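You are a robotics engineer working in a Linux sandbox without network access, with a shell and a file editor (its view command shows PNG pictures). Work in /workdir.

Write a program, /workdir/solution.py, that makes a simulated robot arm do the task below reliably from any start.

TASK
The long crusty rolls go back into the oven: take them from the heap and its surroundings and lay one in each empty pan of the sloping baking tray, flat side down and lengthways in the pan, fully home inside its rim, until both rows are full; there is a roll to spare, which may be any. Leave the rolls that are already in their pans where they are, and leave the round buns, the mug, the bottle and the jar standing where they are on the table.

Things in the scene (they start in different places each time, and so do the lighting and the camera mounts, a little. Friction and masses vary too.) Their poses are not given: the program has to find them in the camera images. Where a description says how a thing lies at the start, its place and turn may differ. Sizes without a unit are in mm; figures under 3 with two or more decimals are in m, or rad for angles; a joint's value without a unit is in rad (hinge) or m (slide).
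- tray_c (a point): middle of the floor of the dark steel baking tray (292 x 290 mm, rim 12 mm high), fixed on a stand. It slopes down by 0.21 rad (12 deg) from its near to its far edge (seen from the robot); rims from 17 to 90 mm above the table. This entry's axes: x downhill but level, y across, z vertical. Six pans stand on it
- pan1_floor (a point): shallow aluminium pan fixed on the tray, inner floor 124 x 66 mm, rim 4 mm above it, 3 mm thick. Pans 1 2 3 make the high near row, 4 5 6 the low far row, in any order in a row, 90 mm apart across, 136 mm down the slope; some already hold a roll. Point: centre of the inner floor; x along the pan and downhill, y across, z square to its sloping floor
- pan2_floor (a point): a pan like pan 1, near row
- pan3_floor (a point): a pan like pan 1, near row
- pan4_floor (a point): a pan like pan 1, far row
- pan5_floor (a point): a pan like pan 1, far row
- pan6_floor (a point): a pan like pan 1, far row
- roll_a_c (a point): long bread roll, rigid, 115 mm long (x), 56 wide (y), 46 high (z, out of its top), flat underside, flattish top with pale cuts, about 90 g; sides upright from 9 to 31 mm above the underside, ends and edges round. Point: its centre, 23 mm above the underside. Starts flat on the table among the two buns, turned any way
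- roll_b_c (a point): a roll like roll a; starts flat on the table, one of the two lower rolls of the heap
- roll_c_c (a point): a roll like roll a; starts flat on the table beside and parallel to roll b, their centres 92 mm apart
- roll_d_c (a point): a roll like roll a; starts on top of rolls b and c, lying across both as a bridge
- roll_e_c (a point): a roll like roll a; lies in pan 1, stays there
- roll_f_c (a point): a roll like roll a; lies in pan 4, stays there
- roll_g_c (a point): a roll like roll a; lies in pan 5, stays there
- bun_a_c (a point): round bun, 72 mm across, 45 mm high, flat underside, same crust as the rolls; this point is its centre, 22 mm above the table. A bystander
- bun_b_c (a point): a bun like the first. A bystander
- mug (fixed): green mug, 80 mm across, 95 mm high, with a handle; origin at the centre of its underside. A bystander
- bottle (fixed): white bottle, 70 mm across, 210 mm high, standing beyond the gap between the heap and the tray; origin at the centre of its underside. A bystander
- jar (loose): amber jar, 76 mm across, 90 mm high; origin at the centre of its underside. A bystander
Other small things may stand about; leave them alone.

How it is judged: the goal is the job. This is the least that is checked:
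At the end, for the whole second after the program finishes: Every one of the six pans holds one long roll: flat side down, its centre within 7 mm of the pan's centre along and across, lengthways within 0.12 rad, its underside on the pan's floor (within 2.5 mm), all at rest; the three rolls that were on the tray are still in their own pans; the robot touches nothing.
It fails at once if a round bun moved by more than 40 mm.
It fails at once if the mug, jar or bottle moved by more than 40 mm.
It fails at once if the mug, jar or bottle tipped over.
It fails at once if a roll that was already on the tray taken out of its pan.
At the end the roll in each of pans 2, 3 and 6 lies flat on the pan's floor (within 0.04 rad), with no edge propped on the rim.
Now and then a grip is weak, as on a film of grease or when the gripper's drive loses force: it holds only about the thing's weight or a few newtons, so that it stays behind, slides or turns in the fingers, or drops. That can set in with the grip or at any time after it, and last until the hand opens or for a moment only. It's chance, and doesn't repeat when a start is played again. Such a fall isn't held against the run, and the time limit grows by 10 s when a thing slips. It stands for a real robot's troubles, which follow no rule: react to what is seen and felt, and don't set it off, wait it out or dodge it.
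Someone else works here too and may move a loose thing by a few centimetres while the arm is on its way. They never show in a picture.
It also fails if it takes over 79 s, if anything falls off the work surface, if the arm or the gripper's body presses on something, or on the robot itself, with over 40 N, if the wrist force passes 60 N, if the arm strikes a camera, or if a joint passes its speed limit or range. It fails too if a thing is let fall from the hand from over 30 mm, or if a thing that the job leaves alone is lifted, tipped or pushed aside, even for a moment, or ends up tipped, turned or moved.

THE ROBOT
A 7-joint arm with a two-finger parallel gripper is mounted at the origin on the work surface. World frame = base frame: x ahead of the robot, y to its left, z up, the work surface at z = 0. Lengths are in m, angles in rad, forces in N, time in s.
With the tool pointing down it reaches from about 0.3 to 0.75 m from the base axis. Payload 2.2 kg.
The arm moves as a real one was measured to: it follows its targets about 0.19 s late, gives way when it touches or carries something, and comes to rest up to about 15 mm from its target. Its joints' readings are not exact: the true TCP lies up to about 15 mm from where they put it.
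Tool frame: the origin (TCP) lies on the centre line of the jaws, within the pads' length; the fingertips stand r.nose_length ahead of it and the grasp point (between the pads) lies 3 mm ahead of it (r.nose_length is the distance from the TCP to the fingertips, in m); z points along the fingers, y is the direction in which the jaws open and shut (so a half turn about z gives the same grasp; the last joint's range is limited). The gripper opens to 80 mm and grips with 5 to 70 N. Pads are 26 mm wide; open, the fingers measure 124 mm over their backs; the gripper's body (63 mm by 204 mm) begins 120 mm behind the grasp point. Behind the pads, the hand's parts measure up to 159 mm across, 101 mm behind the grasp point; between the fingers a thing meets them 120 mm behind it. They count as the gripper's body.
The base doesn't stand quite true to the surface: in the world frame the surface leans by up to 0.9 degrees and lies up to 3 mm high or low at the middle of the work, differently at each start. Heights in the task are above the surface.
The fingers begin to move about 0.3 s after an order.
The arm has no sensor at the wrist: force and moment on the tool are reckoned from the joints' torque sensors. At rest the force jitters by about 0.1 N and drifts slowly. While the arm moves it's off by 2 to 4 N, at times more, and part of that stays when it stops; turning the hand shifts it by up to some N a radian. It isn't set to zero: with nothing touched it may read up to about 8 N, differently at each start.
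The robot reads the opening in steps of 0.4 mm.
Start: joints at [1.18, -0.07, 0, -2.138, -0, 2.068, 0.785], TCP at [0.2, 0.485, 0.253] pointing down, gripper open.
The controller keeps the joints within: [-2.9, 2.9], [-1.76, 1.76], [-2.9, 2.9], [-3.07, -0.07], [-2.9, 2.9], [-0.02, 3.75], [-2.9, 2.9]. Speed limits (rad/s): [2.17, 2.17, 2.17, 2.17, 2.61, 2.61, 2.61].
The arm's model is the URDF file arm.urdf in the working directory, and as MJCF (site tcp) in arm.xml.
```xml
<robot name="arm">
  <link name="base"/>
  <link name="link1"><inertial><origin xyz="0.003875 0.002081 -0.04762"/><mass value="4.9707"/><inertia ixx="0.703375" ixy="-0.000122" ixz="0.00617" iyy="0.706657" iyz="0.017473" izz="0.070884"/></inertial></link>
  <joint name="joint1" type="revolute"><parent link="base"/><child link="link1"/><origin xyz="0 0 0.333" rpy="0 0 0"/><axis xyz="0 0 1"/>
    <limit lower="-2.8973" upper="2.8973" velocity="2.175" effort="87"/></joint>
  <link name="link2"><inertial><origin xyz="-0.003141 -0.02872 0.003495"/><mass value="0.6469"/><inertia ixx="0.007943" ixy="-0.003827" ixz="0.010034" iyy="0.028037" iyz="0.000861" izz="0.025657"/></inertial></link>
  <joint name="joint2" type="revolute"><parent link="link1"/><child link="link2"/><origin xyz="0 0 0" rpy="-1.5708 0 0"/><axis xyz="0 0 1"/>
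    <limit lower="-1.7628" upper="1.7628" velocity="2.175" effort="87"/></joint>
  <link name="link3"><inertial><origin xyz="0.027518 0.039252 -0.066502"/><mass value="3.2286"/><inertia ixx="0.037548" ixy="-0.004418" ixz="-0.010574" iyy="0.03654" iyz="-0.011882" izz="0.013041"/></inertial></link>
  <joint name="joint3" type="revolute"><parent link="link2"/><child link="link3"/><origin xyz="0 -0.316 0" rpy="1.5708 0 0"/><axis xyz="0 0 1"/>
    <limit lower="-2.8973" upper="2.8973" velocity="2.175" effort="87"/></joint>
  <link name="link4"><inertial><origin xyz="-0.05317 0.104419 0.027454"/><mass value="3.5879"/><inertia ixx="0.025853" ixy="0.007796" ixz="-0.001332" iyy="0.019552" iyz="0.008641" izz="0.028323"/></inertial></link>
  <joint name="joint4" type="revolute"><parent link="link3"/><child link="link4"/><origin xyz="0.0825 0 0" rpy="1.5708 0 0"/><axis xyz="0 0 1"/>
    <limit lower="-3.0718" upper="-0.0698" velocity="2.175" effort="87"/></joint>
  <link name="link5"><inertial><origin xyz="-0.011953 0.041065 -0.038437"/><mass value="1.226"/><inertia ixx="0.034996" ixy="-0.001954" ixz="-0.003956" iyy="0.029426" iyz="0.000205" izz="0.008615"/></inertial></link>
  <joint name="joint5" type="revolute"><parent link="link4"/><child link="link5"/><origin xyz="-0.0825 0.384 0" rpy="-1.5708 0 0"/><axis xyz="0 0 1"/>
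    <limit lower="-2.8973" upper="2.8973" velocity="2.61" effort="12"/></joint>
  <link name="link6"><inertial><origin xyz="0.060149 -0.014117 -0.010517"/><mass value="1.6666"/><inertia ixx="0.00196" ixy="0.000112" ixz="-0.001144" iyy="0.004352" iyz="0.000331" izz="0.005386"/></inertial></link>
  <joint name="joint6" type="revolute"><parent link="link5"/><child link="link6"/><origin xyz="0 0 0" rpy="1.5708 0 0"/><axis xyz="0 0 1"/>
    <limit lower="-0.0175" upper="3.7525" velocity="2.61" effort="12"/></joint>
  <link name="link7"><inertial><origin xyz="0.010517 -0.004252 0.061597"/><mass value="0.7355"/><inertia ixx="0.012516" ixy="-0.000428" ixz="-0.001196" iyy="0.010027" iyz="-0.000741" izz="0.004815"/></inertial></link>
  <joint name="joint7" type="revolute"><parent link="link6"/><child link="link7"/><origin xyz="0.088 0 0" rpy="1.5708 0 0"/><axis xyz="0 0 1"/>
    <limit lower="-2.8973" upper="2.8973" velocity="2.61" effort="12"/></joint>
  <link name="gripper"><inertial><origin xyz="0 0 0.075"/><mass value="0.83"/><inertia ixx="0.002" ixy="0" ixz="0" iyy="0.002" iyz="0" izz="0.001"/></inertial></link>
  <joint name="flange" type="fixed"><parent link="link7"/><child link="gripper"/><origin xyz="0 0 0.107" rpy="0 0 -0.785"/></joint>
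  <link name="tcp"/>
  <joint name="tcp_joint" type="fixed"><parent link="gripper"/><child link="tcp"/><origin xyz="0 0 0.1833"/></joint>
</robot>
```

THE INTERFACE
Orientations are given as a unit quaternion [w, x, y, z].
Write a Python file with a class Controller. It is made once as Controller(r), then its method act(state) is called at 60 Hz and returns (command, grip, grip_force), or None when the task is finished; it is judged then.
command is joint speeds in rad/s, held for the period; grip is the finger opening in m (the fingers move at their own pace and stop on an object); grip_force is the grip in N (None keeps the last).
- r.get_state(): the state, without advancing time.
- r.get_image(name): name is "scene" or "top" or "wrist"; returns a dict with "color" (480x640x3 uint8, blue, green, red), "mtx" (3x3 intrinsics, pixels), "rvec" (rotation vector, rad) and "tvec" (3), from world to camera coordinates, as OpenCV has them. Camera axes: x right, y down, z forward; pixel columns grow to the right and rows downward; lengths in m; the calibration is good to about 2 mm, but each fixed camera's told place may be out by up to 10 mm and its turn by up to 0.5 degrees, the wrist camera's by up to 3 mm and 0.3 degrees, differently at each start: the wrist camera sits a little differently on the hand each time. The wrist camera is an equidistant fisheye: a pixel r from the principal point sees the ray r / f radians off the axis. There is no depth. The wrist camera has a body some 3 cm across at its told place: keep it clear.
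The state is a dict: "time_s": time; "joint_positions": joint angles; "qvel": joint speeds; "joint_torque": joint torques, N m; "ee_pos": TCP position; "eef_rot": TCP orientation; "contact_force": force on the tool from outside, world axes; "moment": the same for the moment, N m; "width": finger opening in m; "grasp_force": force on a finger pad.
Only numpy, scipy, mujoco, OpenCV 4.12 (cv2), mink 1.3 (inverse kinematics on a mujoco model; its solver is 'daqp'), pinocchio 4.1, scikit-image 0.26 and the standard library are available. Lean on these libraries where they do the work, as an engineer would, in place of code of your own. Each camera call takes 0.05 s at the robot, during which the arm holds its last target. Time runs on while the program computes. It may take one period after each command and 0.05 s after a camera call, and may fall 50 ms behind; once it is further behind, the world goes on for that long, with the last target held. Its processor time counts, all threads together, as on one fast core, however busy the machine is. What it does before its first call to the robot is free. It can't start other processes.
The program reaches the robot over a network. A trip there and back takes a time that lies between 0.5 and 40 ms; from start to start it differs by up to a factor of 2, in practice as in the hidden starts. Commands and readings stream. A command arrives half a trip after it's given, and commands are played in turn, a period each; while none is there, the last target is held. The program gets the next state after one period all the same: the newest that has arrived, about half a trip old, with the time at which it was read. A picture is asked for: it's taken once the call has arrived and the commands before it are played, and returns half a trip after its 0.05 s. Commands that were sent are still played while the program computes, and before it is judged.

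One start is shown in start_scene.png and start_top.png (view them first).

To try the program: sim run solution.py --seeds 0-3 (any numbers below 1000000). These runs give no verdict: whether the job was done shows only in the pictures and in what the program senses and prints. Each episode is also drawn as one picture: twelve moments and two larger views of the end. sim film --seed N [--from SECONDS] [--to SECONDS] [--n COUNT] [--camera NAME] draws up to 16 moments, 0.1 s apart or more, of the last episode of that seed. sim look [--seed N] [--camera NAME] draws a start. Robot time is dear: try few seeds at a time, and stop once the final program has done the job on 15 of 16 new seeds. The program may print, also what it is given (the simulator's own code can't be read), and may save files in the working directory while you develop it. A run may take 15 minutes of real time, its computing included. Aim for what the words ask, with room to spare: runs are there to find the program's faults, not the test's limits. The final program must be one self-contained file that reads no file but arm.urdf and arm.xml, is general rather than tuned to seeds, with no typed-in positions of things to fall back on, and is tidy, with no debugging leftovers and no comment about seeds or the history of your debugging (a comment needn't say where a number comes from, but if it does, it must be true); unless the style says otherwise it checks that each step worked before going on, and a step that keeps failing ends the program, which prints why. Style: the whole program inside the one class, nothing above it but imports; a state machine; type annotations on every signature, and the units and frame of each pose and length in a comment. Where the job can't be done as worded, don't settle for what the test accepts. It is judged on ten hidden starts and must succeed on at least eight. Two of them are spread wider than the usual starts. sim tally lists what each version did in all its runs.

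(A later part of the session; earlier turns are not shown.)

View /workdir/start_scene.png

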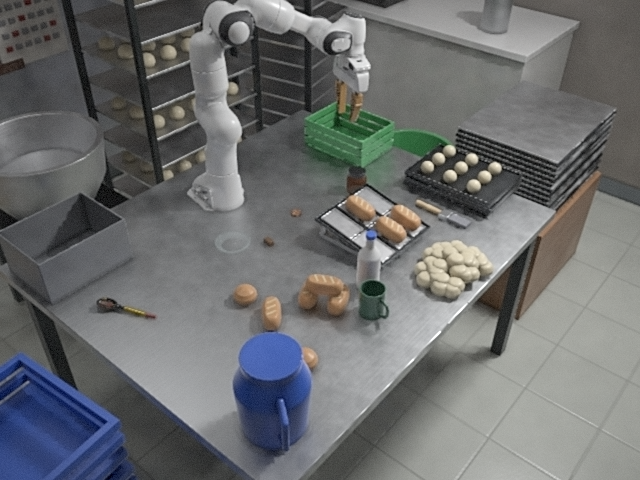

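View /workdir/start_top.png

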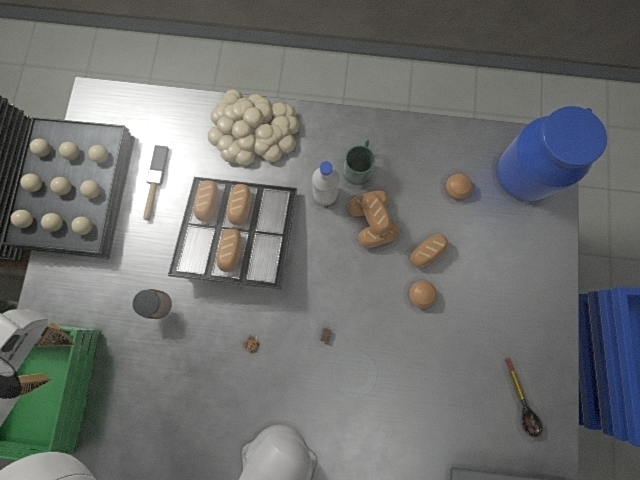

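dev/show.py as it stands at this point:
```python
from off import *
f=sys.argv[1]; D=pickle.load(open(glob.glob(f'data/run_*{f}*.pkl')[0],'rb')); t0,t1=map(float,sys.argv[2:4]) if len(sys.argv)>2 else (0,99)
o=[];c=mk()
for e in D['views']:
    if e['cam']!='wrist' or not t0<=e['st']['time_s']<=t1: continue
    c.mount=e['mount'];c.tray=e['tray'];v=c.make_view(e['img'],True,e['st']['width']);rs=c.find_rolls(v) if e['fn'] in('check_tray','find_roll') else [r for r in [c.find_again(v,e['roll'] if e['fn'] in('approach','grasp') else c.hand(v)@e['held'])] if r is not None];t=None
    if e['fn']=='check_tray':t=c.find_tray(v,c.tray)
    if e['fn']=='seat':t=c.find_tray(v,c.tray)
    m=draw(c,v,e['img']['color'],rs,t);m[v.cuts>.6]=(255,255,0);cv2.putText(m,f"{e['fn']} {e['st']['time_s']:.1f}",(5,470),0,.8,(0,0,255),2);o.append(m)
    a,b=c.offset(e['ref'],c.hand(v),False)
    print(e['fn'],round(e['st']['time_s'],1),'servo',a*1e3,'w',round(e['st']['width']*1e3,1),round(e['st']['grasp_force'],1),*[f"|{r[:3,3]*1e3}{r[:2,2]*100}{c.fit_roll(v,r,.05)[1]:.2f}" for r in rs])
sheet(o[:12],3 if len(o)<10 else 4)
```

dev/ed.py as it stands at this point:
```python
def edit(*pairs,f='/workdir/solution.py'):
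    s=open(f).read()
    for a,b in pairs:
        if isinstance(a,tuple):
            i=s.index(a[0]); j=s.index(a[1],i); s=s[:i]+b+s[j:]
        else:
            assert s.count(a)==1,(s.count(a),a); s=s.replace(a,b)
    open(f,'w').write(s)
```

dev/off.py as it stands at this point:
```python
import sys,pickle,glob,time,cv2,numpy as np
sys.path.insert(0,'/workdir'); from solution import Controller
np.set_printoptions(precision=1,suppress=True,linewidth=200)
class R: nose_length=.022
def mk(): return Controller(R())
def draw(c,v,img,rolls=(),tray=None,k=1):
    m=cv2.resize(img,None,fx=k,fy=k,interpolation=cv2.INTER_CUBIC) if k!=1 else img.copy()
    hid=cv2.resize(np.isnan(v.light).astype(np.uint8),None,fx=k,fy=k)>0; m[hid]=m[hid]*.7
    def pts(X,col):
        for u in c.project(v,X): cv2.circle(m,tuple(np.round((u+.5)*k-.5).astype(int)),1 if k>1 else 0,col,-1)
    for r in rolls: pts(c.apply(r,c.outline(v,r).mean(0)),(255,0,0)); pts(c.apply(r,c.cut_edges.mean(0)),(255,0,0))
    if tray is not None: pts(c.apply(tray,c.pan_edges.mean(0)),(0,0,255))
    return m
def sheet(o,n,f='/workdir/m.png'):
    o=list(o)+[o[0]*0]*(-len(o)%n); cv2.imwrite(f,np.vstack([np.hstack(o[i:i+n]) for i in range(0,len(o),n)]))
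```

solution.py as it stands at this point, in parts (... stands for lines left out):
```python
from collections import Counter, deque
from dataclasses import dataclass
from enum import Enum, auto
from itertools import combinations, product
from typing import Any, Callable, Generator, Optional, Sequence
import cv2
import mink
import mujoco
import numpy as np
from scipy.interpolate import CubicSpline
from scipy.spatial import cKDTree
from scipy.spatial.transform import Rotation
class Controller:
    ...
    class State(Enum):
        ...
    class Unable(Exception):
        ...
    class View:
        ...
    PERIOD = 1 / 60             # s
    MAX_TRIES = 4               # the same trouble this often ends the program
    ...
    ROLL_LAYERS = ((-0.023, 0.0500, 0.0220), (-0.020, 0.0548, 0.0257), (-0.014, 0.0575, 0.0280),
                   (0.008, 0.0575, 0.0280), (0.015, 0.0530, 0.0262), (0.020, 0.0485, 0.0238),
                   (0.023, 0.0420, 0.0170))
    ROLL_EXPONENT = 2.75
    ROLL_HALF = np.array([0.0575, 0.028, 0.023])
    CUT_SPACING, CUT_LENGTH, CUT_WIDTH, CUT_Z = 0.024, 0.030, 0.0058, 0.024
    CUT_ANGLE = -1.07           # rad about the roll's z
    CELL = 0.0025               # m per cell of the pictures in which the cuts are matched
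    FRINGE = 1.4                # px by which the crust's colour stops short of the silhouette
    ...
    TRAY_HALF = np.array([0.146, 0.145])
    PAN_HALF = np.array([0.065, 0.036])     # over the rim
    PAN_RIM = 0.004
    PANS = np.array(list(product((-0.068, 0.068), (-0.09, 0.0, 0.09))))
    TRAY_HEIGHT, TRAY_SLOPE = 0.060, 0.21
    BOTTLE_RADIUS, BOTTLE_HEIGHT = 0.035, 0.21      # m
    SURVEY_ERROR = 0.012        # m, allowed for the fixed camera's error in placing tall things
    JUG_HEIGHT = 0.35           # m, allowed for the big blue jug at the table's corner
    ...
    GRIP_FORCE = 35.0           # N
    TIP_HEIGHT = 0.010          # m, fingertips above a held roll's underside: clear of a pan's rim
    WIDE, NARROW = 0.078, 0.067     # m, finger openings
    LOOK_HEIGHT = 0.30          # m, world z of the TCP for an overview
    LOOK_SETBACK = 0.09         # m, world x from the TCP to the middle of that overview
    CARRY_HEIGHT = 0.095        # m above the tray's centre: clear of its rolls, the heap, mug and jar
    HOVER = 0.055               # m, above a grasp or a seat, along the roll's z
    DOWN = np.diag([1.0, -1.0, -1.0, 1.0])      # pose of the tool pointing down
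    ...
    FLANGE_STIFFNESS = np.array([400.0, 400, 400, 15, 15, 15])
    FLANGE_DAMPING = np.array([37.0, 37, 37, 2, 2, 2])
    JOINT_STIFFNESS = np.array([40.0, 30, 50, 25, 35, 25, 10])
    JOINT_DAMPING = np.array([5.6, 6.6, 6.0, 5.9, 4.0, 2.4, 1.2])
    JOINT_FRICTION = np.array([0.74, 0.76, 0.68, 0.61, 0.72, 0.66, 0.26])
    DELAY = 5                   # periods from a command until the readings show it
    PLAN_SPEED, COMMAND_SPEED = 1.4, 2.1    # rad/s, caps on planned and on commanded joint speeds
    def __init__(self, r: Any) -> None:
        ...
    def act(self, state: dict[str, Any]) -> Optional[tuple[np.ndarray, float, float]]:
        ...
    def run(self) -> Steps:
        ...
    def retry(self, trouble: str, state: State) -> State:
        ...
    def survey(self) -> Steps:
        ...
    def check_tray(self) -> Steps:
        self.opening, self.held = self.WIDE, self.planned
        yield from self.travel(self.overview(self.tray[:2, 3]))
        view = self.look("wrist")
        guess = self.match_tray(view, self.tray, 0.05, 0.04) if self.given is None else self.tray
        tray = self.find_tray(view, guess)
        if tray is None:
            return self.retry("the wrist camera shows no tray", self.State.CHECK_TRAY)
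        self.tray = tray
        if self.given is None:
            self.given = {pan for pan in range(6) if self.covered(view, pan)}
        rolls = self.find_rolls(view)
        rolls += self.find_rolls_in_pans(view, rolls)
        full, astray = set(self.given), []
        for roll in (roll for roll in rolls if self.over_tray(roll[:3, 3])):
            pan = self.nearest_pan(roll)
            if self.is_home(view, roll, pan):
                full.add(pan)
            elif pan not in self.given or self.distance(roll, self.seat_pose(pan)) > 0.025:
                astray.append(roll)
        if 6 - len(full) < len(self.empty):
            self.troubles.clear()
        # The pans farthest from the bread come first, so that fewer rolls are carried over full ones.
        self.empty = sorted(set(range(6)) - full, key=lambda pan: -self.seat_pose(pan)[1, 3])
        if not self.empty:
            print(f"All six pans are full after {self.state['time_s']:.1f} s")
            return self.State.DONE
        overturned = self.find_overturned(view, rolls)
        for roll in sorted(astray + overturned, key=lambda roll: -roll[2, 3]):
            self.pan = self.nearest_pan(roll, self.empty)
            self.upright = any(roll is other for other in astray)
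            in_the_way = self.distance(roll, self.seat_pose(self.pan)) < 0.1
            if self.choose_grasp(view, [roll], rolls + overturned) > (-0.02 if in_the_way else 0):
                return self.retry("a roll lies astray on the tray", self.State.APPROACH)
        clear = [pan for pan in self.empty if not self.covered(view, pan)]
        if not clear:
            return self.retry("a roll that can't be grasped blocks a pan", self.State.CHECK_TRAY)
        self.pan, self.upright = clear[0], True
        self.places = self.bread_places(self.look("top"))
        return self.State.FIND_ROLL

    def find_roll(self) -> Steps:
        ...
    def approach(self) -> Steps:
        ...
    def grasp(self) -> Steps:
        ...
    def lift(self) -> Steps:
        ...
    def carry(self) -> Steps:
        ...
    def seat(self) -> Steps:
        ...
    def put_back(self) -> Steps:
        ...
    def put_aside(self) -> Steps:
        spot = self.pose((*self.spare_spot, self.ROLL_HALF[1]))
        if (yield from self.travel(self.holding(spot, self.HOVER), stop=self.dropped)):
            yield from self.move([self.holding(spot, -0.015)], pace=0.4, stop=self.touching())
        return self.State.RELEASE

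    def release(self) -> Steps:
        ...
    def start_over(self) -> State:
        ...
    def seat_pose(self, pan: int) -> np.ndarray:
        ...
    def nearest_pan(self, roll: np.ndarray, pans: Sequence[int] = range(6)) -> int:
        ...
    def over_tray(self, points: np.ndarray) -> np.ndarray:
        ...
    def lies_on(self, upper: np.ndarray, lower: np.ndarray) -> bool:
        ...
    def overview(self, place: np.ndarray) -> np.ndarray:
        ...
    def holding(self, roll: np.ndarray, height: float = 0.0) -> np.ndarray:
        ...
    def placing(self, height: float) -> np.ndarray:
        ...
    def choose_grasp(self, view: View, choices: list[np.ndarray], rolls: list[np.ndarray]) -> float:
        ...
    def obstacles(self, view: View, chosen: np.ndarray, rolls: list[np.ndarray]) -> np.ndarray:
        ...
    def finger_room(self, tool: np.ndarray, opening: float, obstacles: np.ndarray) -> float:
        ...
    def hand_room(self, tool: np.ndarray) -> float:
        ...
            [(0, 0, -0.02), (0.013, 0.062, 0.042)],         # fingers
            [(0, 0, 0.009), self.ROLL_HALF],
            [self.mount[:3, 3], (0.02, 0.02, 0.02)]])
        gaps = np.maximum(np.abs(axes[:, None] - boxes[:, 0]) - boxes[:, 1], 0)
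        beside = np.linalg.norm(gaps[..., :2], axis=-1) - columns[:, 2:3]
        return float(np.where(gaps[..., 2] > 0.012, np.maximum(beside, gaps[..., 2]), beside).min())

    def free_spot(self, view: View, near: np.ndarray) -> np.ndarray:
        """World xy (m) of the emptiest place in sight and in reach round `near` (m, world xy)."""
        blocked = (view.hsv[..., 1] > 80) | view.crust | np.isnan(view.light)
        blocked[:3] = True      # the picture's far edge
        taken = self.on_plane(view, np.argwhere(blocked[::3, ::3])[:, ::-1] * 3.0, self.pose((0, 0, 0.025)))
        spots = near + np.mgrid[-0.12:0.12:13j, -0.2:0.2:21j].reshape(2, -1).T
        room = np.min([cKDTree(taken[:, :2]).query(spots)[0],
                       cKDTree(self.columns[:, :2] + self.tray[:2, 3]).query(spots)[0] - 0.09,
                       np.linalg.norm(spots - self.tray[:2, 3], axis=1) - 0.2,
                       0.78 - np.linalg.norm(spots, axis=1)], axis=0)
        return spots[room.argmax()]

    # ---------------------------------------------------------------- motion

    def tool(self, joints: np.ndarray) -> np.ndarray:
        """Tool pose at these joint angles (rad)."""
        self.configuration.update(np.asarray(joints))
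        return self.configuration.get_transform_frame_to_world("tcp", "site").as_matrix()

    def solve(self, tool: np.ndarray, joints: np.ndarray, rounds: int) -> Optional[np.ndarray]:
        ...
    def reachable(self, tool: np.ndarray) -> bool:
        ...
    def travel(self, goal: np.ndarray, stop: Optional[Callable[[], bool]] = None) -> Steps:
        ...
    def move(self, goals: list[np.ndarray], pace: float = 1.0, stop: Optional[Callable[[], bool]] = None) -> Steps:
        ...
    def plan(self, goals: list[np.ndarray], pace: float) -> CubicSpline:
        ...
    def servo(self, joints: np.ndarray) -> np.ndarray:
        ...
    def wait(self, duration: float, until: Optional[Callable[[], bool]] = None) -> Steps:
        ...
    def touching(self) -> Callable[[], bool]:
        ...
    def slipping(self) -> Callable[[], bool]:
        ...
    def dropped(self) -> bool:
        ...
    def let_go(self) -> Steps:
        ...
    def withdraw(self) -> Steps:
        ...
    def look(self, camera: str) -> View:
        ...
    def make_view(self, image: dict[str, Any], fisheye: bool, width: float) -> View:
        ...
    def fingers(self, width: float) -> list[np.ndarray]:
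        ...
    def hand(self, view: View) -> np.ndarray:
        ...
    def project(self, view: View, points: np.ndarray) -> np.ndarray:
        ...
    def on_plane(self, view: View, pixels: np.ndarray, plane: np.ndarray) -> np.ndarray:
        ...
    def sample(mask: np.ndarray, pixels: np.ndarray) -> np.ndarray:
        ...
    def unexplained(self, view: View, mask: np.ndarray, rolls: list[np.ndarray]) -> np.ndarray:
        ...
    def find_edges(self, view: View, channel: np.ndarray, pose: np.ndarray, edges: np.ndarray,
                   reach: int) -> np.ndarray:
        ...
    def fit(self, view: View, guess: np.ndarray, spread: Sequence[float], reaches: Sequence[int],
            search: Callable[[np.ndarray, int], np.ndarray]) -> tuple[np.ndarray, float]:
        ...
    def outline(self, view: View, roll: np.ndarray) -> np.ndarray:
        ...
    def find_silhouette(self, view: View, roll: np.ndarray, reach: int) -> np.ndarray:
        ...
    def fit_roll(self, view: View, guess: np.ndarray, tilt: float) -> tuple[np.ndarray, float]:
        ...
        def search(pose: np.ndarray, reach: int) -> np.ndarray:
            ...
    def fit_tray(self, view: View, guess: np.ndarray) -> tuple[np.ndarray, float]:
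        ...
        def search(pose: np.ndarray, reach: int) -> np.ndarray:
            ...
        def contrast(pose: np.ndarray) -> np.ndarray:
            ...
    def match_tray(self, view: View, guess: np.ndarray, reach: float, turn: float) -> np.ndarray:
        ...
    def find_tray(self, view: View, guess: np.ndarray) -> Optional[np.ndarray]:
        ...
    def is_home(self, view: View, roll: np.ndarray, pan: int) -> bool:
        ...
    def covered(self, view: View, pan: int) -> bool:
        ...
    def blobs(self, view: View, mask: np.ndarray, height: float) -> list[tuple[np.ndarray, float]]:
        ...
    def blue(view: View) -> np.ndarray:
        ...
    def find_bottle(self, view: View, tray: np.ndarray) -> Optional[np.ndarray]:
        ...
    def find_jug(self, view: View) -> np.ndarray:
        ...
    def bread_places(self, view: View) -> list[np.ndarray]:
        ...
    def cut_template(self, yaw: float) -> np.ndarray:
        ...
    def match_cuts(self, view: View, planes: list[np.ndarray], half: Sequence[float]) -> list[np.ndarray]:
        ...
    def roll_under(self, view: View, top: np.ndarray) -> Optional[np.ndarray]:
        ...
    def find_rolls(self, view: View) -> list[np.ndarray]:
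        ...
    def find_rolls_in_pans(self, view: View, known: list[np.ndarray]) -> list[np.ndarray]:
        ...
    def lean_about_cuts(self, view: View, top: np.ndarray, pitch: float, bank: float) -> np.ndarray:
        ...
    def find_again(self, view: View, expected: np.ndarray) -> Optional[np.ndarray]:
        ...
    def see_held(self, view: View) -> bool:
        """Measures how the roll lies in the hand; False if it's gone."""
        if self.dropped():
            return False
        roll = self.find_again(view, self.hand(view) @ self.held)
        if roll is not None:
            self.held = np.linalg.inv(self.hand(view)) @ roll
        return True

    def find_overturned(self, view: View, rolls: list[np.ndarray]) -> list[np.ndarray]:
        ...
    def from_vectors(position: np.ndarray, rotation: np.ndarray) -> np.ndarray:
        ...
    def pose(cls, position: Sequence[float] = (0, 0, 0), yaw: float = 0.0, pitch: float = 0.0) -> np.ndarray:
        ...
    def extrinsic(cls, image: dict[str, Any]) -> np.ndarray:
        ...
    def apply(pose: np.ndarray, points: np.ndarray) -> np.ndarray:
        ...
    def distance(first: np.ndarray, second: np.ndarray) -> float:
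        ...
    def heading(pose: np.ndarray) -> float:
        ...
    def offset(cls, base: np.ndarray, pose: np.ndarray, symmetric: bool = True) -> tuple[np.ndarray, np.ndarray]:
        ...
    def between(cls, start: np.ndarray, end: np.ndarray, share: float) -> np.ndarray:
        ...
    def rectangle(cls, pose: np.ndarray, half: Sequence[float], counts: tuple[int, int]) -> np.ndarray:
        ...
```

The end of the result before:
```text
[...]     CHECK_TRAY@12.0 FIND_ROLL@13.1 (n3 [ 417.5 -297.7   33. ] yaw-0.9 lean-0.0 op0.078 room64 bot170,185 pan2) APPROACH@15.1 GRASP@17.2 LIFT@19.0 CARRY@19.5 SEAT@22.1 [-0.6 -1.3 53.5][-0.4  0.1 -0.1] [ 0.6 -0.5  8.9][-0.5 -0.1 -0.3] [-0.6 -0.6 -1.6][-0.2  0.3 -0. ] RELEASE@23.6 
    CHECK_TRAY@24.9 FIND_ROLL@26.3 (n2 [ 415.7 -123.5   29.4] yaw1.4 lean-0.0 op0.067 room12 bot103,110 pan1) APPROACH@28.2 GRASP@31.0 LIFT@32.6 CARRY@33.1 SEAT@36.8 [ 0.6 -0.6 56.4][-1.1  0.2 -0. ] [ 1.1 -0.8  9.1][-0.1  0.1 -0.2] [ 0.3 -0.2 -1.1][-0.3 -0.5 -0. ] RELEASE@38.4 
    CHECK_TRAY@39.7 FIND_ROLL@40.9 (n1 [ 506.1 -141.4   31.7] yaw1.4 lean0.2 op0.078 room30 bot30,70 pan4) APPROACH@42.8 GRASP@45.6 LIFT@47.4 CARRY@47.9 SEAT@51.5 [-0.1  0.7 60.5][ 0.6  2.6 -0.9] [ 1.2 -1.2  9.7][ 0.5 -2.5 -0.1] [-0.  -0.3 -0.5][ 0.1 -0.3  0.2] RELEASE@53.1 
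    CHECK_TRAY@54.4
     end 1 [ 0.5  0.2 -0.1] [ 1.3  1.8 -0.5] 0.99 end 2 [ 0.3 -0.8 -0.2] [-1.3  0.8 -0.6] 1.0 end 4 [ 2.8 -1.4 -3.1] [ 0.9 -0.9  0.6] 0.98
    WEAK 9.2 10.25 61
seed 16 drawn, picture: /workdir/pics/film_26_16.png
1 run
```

```bash
cd /workdir; python dev/show.py 14983 10 25; cp m.png m6.png; python dev/show.py 18239 9 15.5; python - <<'E'
import pickle,glob
for k in('14983','18239'):
    D=pickle.load(open(glob.glob(f'/workdir/data/run_*{k}*')[0],'rb'))
    print([(round(l[0]['time_s'],2),round(l[0]['width']*1e3),round(l[0]['grasp_force'])) for l in D['log'] if 9.1<l[0]['time_s']<11.2][::5])
E
```

View /workdir/m6.png

View /workdir/m.png

```text
carry 10.8 servo [-1.   0.7 -0.7] w 43.5 0.0
seat 11.1 servo [-0.6  0.5 -0.5] w 13.7 0.0
check_tray 13.6 servo [-1.3  2.5  0.5] w 77.9 0.0 |[456.2 149.3  92.1][18.  -2.4]1.00 |[594.5 226.8  70.8][18.2 -3.8]0.96 |[585.7 135.5  66.8][17.9 -3. ]0.98
approach 15.2 servo [-0.3  1.1  1.8] w 77.9 0.0
grasp 16.2 servo [0.4 0.1 0.1] w 77.9 0.0
lift 17.4 servo [ 1.1 -0.9 -0.6] w 54.1 34.9
check_tray 24.1 servo [-0.9  0.6  0.3] w 77.9 0.0 |[456.2 149.5  92.9][18.4 -2.9]0.99 |[585.6 135.6  67.2][18.  -3.1]0.99 |[595.  226.7  69.5][17.7 -3.9]0.96
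carry 9.6 servo [-0.3  0.2 -1. ] w 62.5 0.0
seat 10.3 servo [ 1.7 -0.9  0. ] w 0.4 0.0
check_tray 13.1 servo [-1.6  0.6  1.6] w 77.9 0.0 |[515.   29.5  97.8][18.7  0.7]1.00 |[653.   24.7  70.4][18.1  0.4]0.98 |[657.4 204.1  72.6][18.3  0.9]0.98 |[688.7 347.1  30.2][0.1 1.2]0.98 |[ 513.1 -137.1   30.7][-1.5  2. ]1.00 |[ 422.4 -118.2   32.1][-0.1  1. ]0.95
find_roll 15.1 servo [-0.6 -1.1 -0. ] w 77.9 0.0 |[ 505.3 -140.6   32.7][-0.1  2.2]1.00 |[ 415.  -124.1   30.6][-0.9  2. ]1.00 |[ 417.5 -297.7   33. ][-0.4  0.6]1.00
[(9.12, 54, 35), (9.2, 54, 35), (9.28, 54, 35), (9.37, 54, 35), (9.45, 54, 35), (9.53, 54, 35), (9.62, 54, 35), (9.7, 54, 35), (9.78, 54, 35), (9.87, 54, 35), (9.95, 54, 35), (10.03, 54, 35), (10.12, 54, 35), (10.2, 54, 17), (10.28, 60, 0), (10.37, 65, 0), (10.45, 66, 0), (10.53, 65, 0), (10.62, 58, 0), (10.7, 50, 0), (10.83, 37, 0), (10.92, 29, 0), (11.0, 20, 0), (11.14, 6, 0)]
[(9.12, 54, 35), (9.2, 54, 17), (9.28, 60, 0), (9.37, 65, 0), (9.45, 66, 0), (9.53, 65, 0), (9.67, 54, 0), (9.75, 45, 0), (9.83, 37, 0), (9.92, 29, 0), (10.0, 20, 0), (10.08, 12, 0), (10.17, 4, 0), (10.25, 1, 0), (10.39, 0, 0), (10.47, 0, 0), (10.56, 0, 0), (10.64, 1, 0), (10.72, 7, 0), (10.81, 14, 0), (10.89, 23, 0), (10.97, 31, 0), (11.06, 39, 0), (11.14, 48, 0)]
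```

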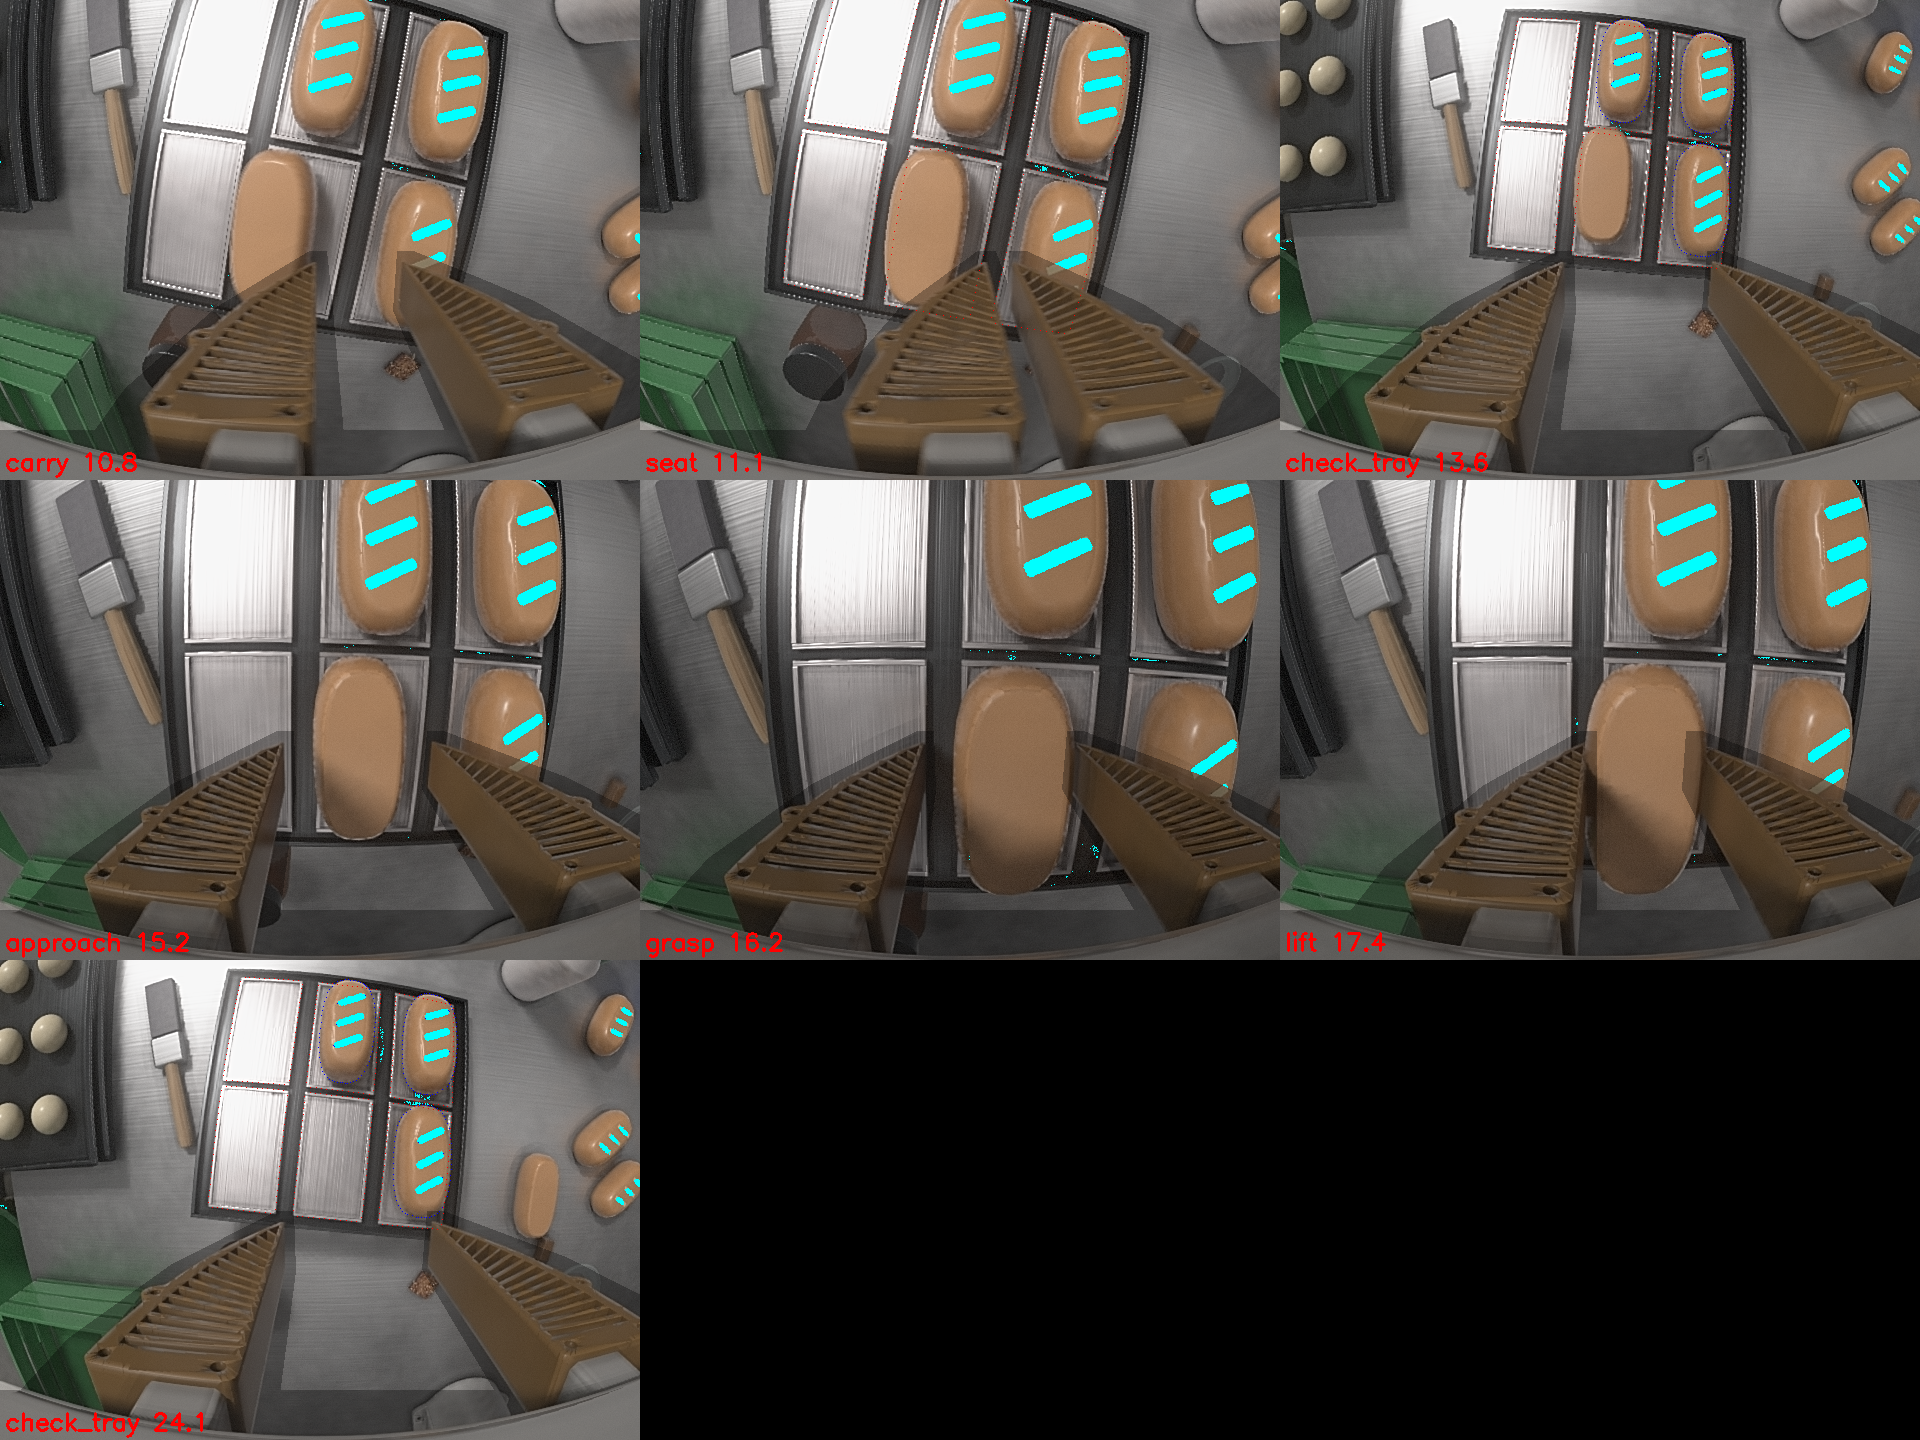

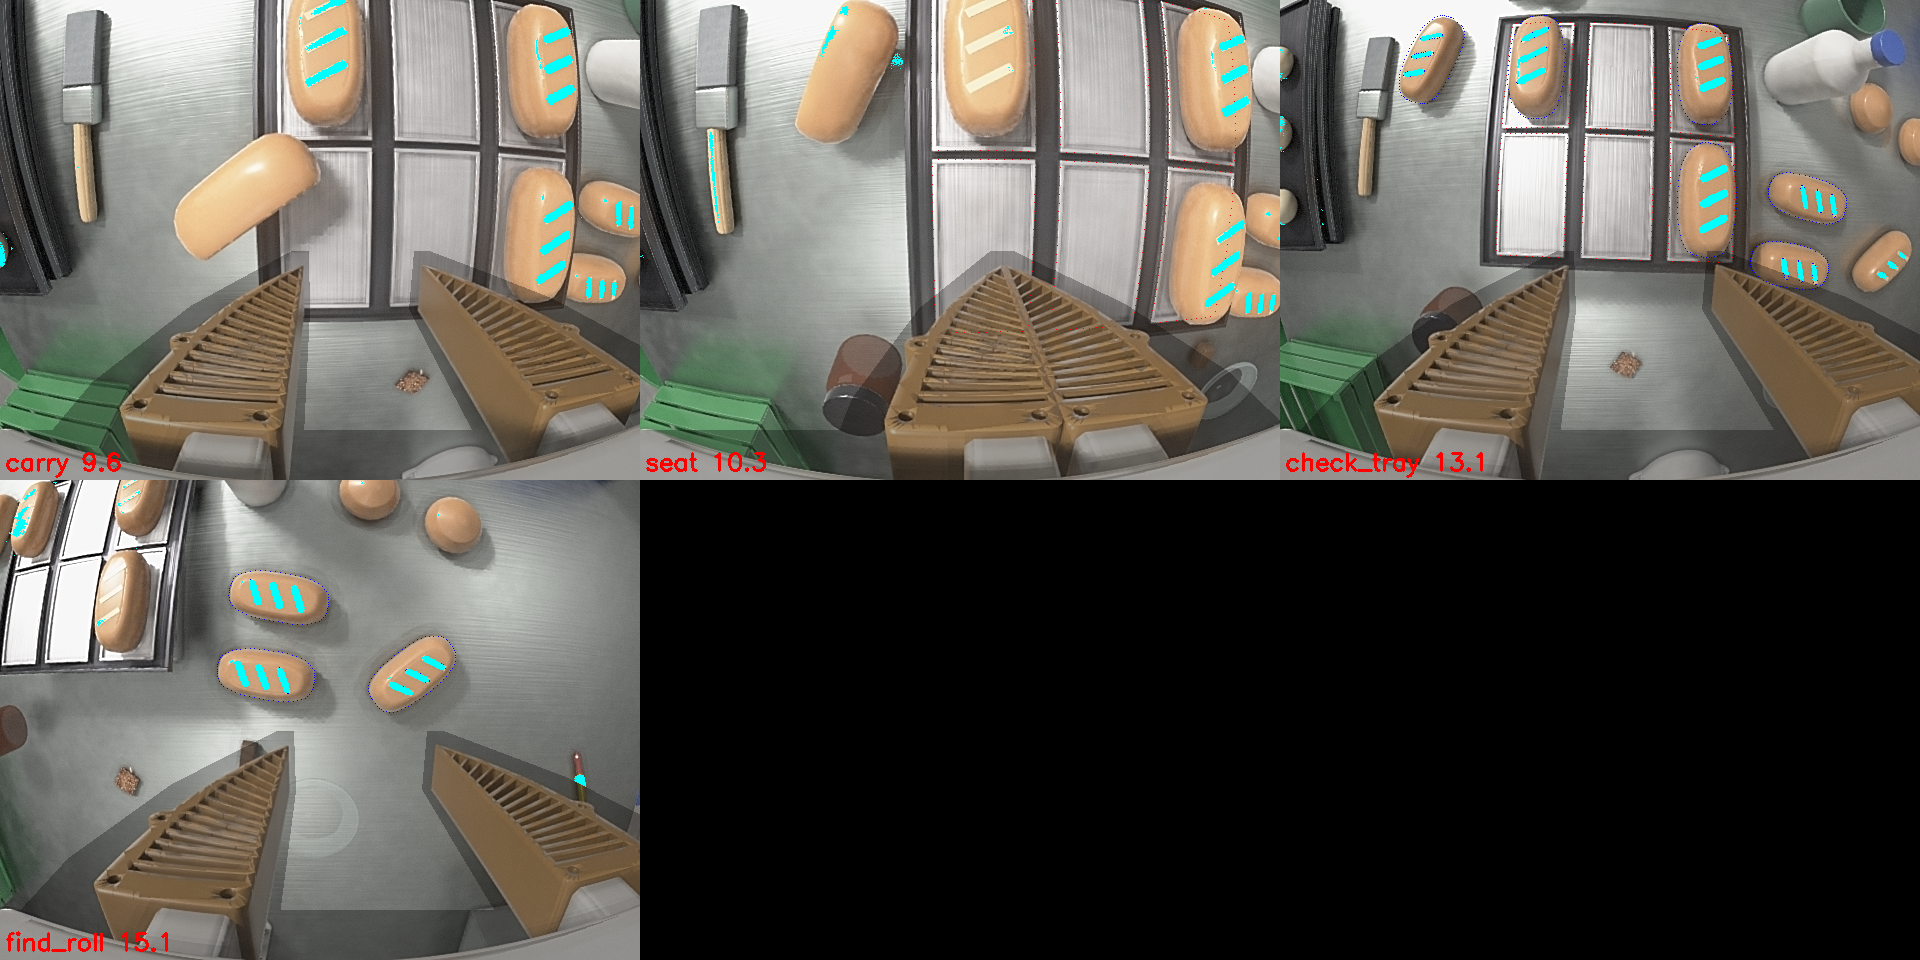

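```bash
cd /workdir/dev; python - <<'E'
from ed import edit
edit(
(("    def free_spot(","    # ---------------------------------------------------------------- motion"),'''    def free_spot(self, view: View, near: np.ndarray) -> np.ndarray:
        """World xy (m) of the emptiest place for a roll, in sight and in reach, round `near` (m, world xy)."""
        blocked = (view.hsv[..., 1] > 80) | view.crust | np.isnan(view.light)
        blocked[[0, -1]] = blocked[:, [0, -1]] = True
        table = self.pose((0, 0, 0.02))
        spots = np.c_[near + np.mgrid[-0.2:0.2:21j, -0.3:0.3:31j].reshape(2, -1).T, np.full(21 * 31, table[2, 3])]
        spots = spots[~self.sample(blocked, self.project(view, spots))]
        taken = cKDTree(self.on_plane(view, np.argwhere(blocked[::3, ::3])[:, ::-1] * 3.0, table))
        off_tray = np.abs(self.apply(np.linalg.inv(self.tray), spots)[:, :2]) - self.TRAY_HALF
        room = np.min([taken.query(spots)[0], off_tray.max(axis=1), 0.8 - np.linalg.norm(spots, axis=1),
                       cKDTree(self.columns[:, :2] + self.tray[:2, 3]).query(spots[:, :2])[0] - 0.09], axis=0)
        return spots[room.argmax(), :2]

'''),
("self.holding(spot, -0.015)","self.holding(spot, -0.008)"),
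('''            self.held = np.linalg.inv(self.hand(view)) @ roll
        return True
''','''            self.held = np.linalg.inv(self.hand(view)) @ roll
        return self.state["grasp_force"] > 0.2 or (self.upright and roll is not None)
'''),
('''        self.places = self.bread_places(self.look("top"))
''','''        self.places = (self.bread_places(self.look("top"))
                       + [roll[:2, 3] for roll in rolls if not self.over_tray(roll[:3, 3])])
'''),
)
E
cat > t9.py <<'E'
from off import *
c=mk();np.set_printoptions(precision=2)
def cutshare(v,r):
    m=c.find_edges(v,v.light,r,c.cut_edges,2);e=((m[:,5:7]-c.project(v,c.apply(r,m[:,:3])))*m[:,3:5]).sum(1);return np.mean(abs(np.nan_to_num(e,nan=9))<1)
A=[]
for f in sorted(glob.glob('/workdir/data/run_*')):
    D=pickle.load(open(f,'rb'));tr=None
    for e in D['views']:
        if e['cam']!='wrist':continue
        c.mount=e['mount']
        if e['fn']=='check_tray':
            v=c.make_view(e['img'],True,e['st']['width']);c.tray=tr=c.find_tray(v,c.match_tray(v,e['tray'],.05,.04) if tr is None else tr)
            if '14983' in f and 13<e['st']['time_s']<14:
                o=c.find_overturned(v,c.find_rolls(v))[0];r,s=c.fit_roll(v,o,.02);print('upside down',s,cutshare(v,r));continue
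            for p in range(6):
                if c.covered(v,p):r,s=c.fit_roll(v,c.seat_pose(p),.02);A.append((s,cutshare(v,r)))
        if e['fn']=='find_roll' and e['st']['time_s']<5:
            v=c.make_view(e['img'],True,.08);c.columns=e.get('columns',np.array([[.2,-.3,0,0]]));p=c.free_spot(v,c.hand(v)[:2,3]+(.09,0));m=draw(c,v,e['img']['color'],[c.pose((*p,.025))]);globals().setdefault('O',[]).append(m)
print(np.percentile(A,[0,1,5,50],axis=0));sheet(O[-6:],3)
E
cd ..; OMP_NUM_THREADS=1 python dev/t9.py
```

View /workdir/m.png

```text
Traceback (most recent call last):
  File "/workdir/dev/t9.py", line 14, in <module>
    o=c.find_overturned(v,c.find_rolls(v))[0];r,s=c.fit_roll(v,o,.02);print('upside down',s,cutshare(v,r));continue
      ~~~~~~~~~~~~~~~~~^^^^^^^^^^^^^^^^^^^
  File "/workdir/solution.py", line 966, in find_overturned
    known = rolls + [self.seat_pose(pan) for pan in self.given]
                                                    ^^^^^^^^^^
TypeError: 'NoneType' object is not iterable
```

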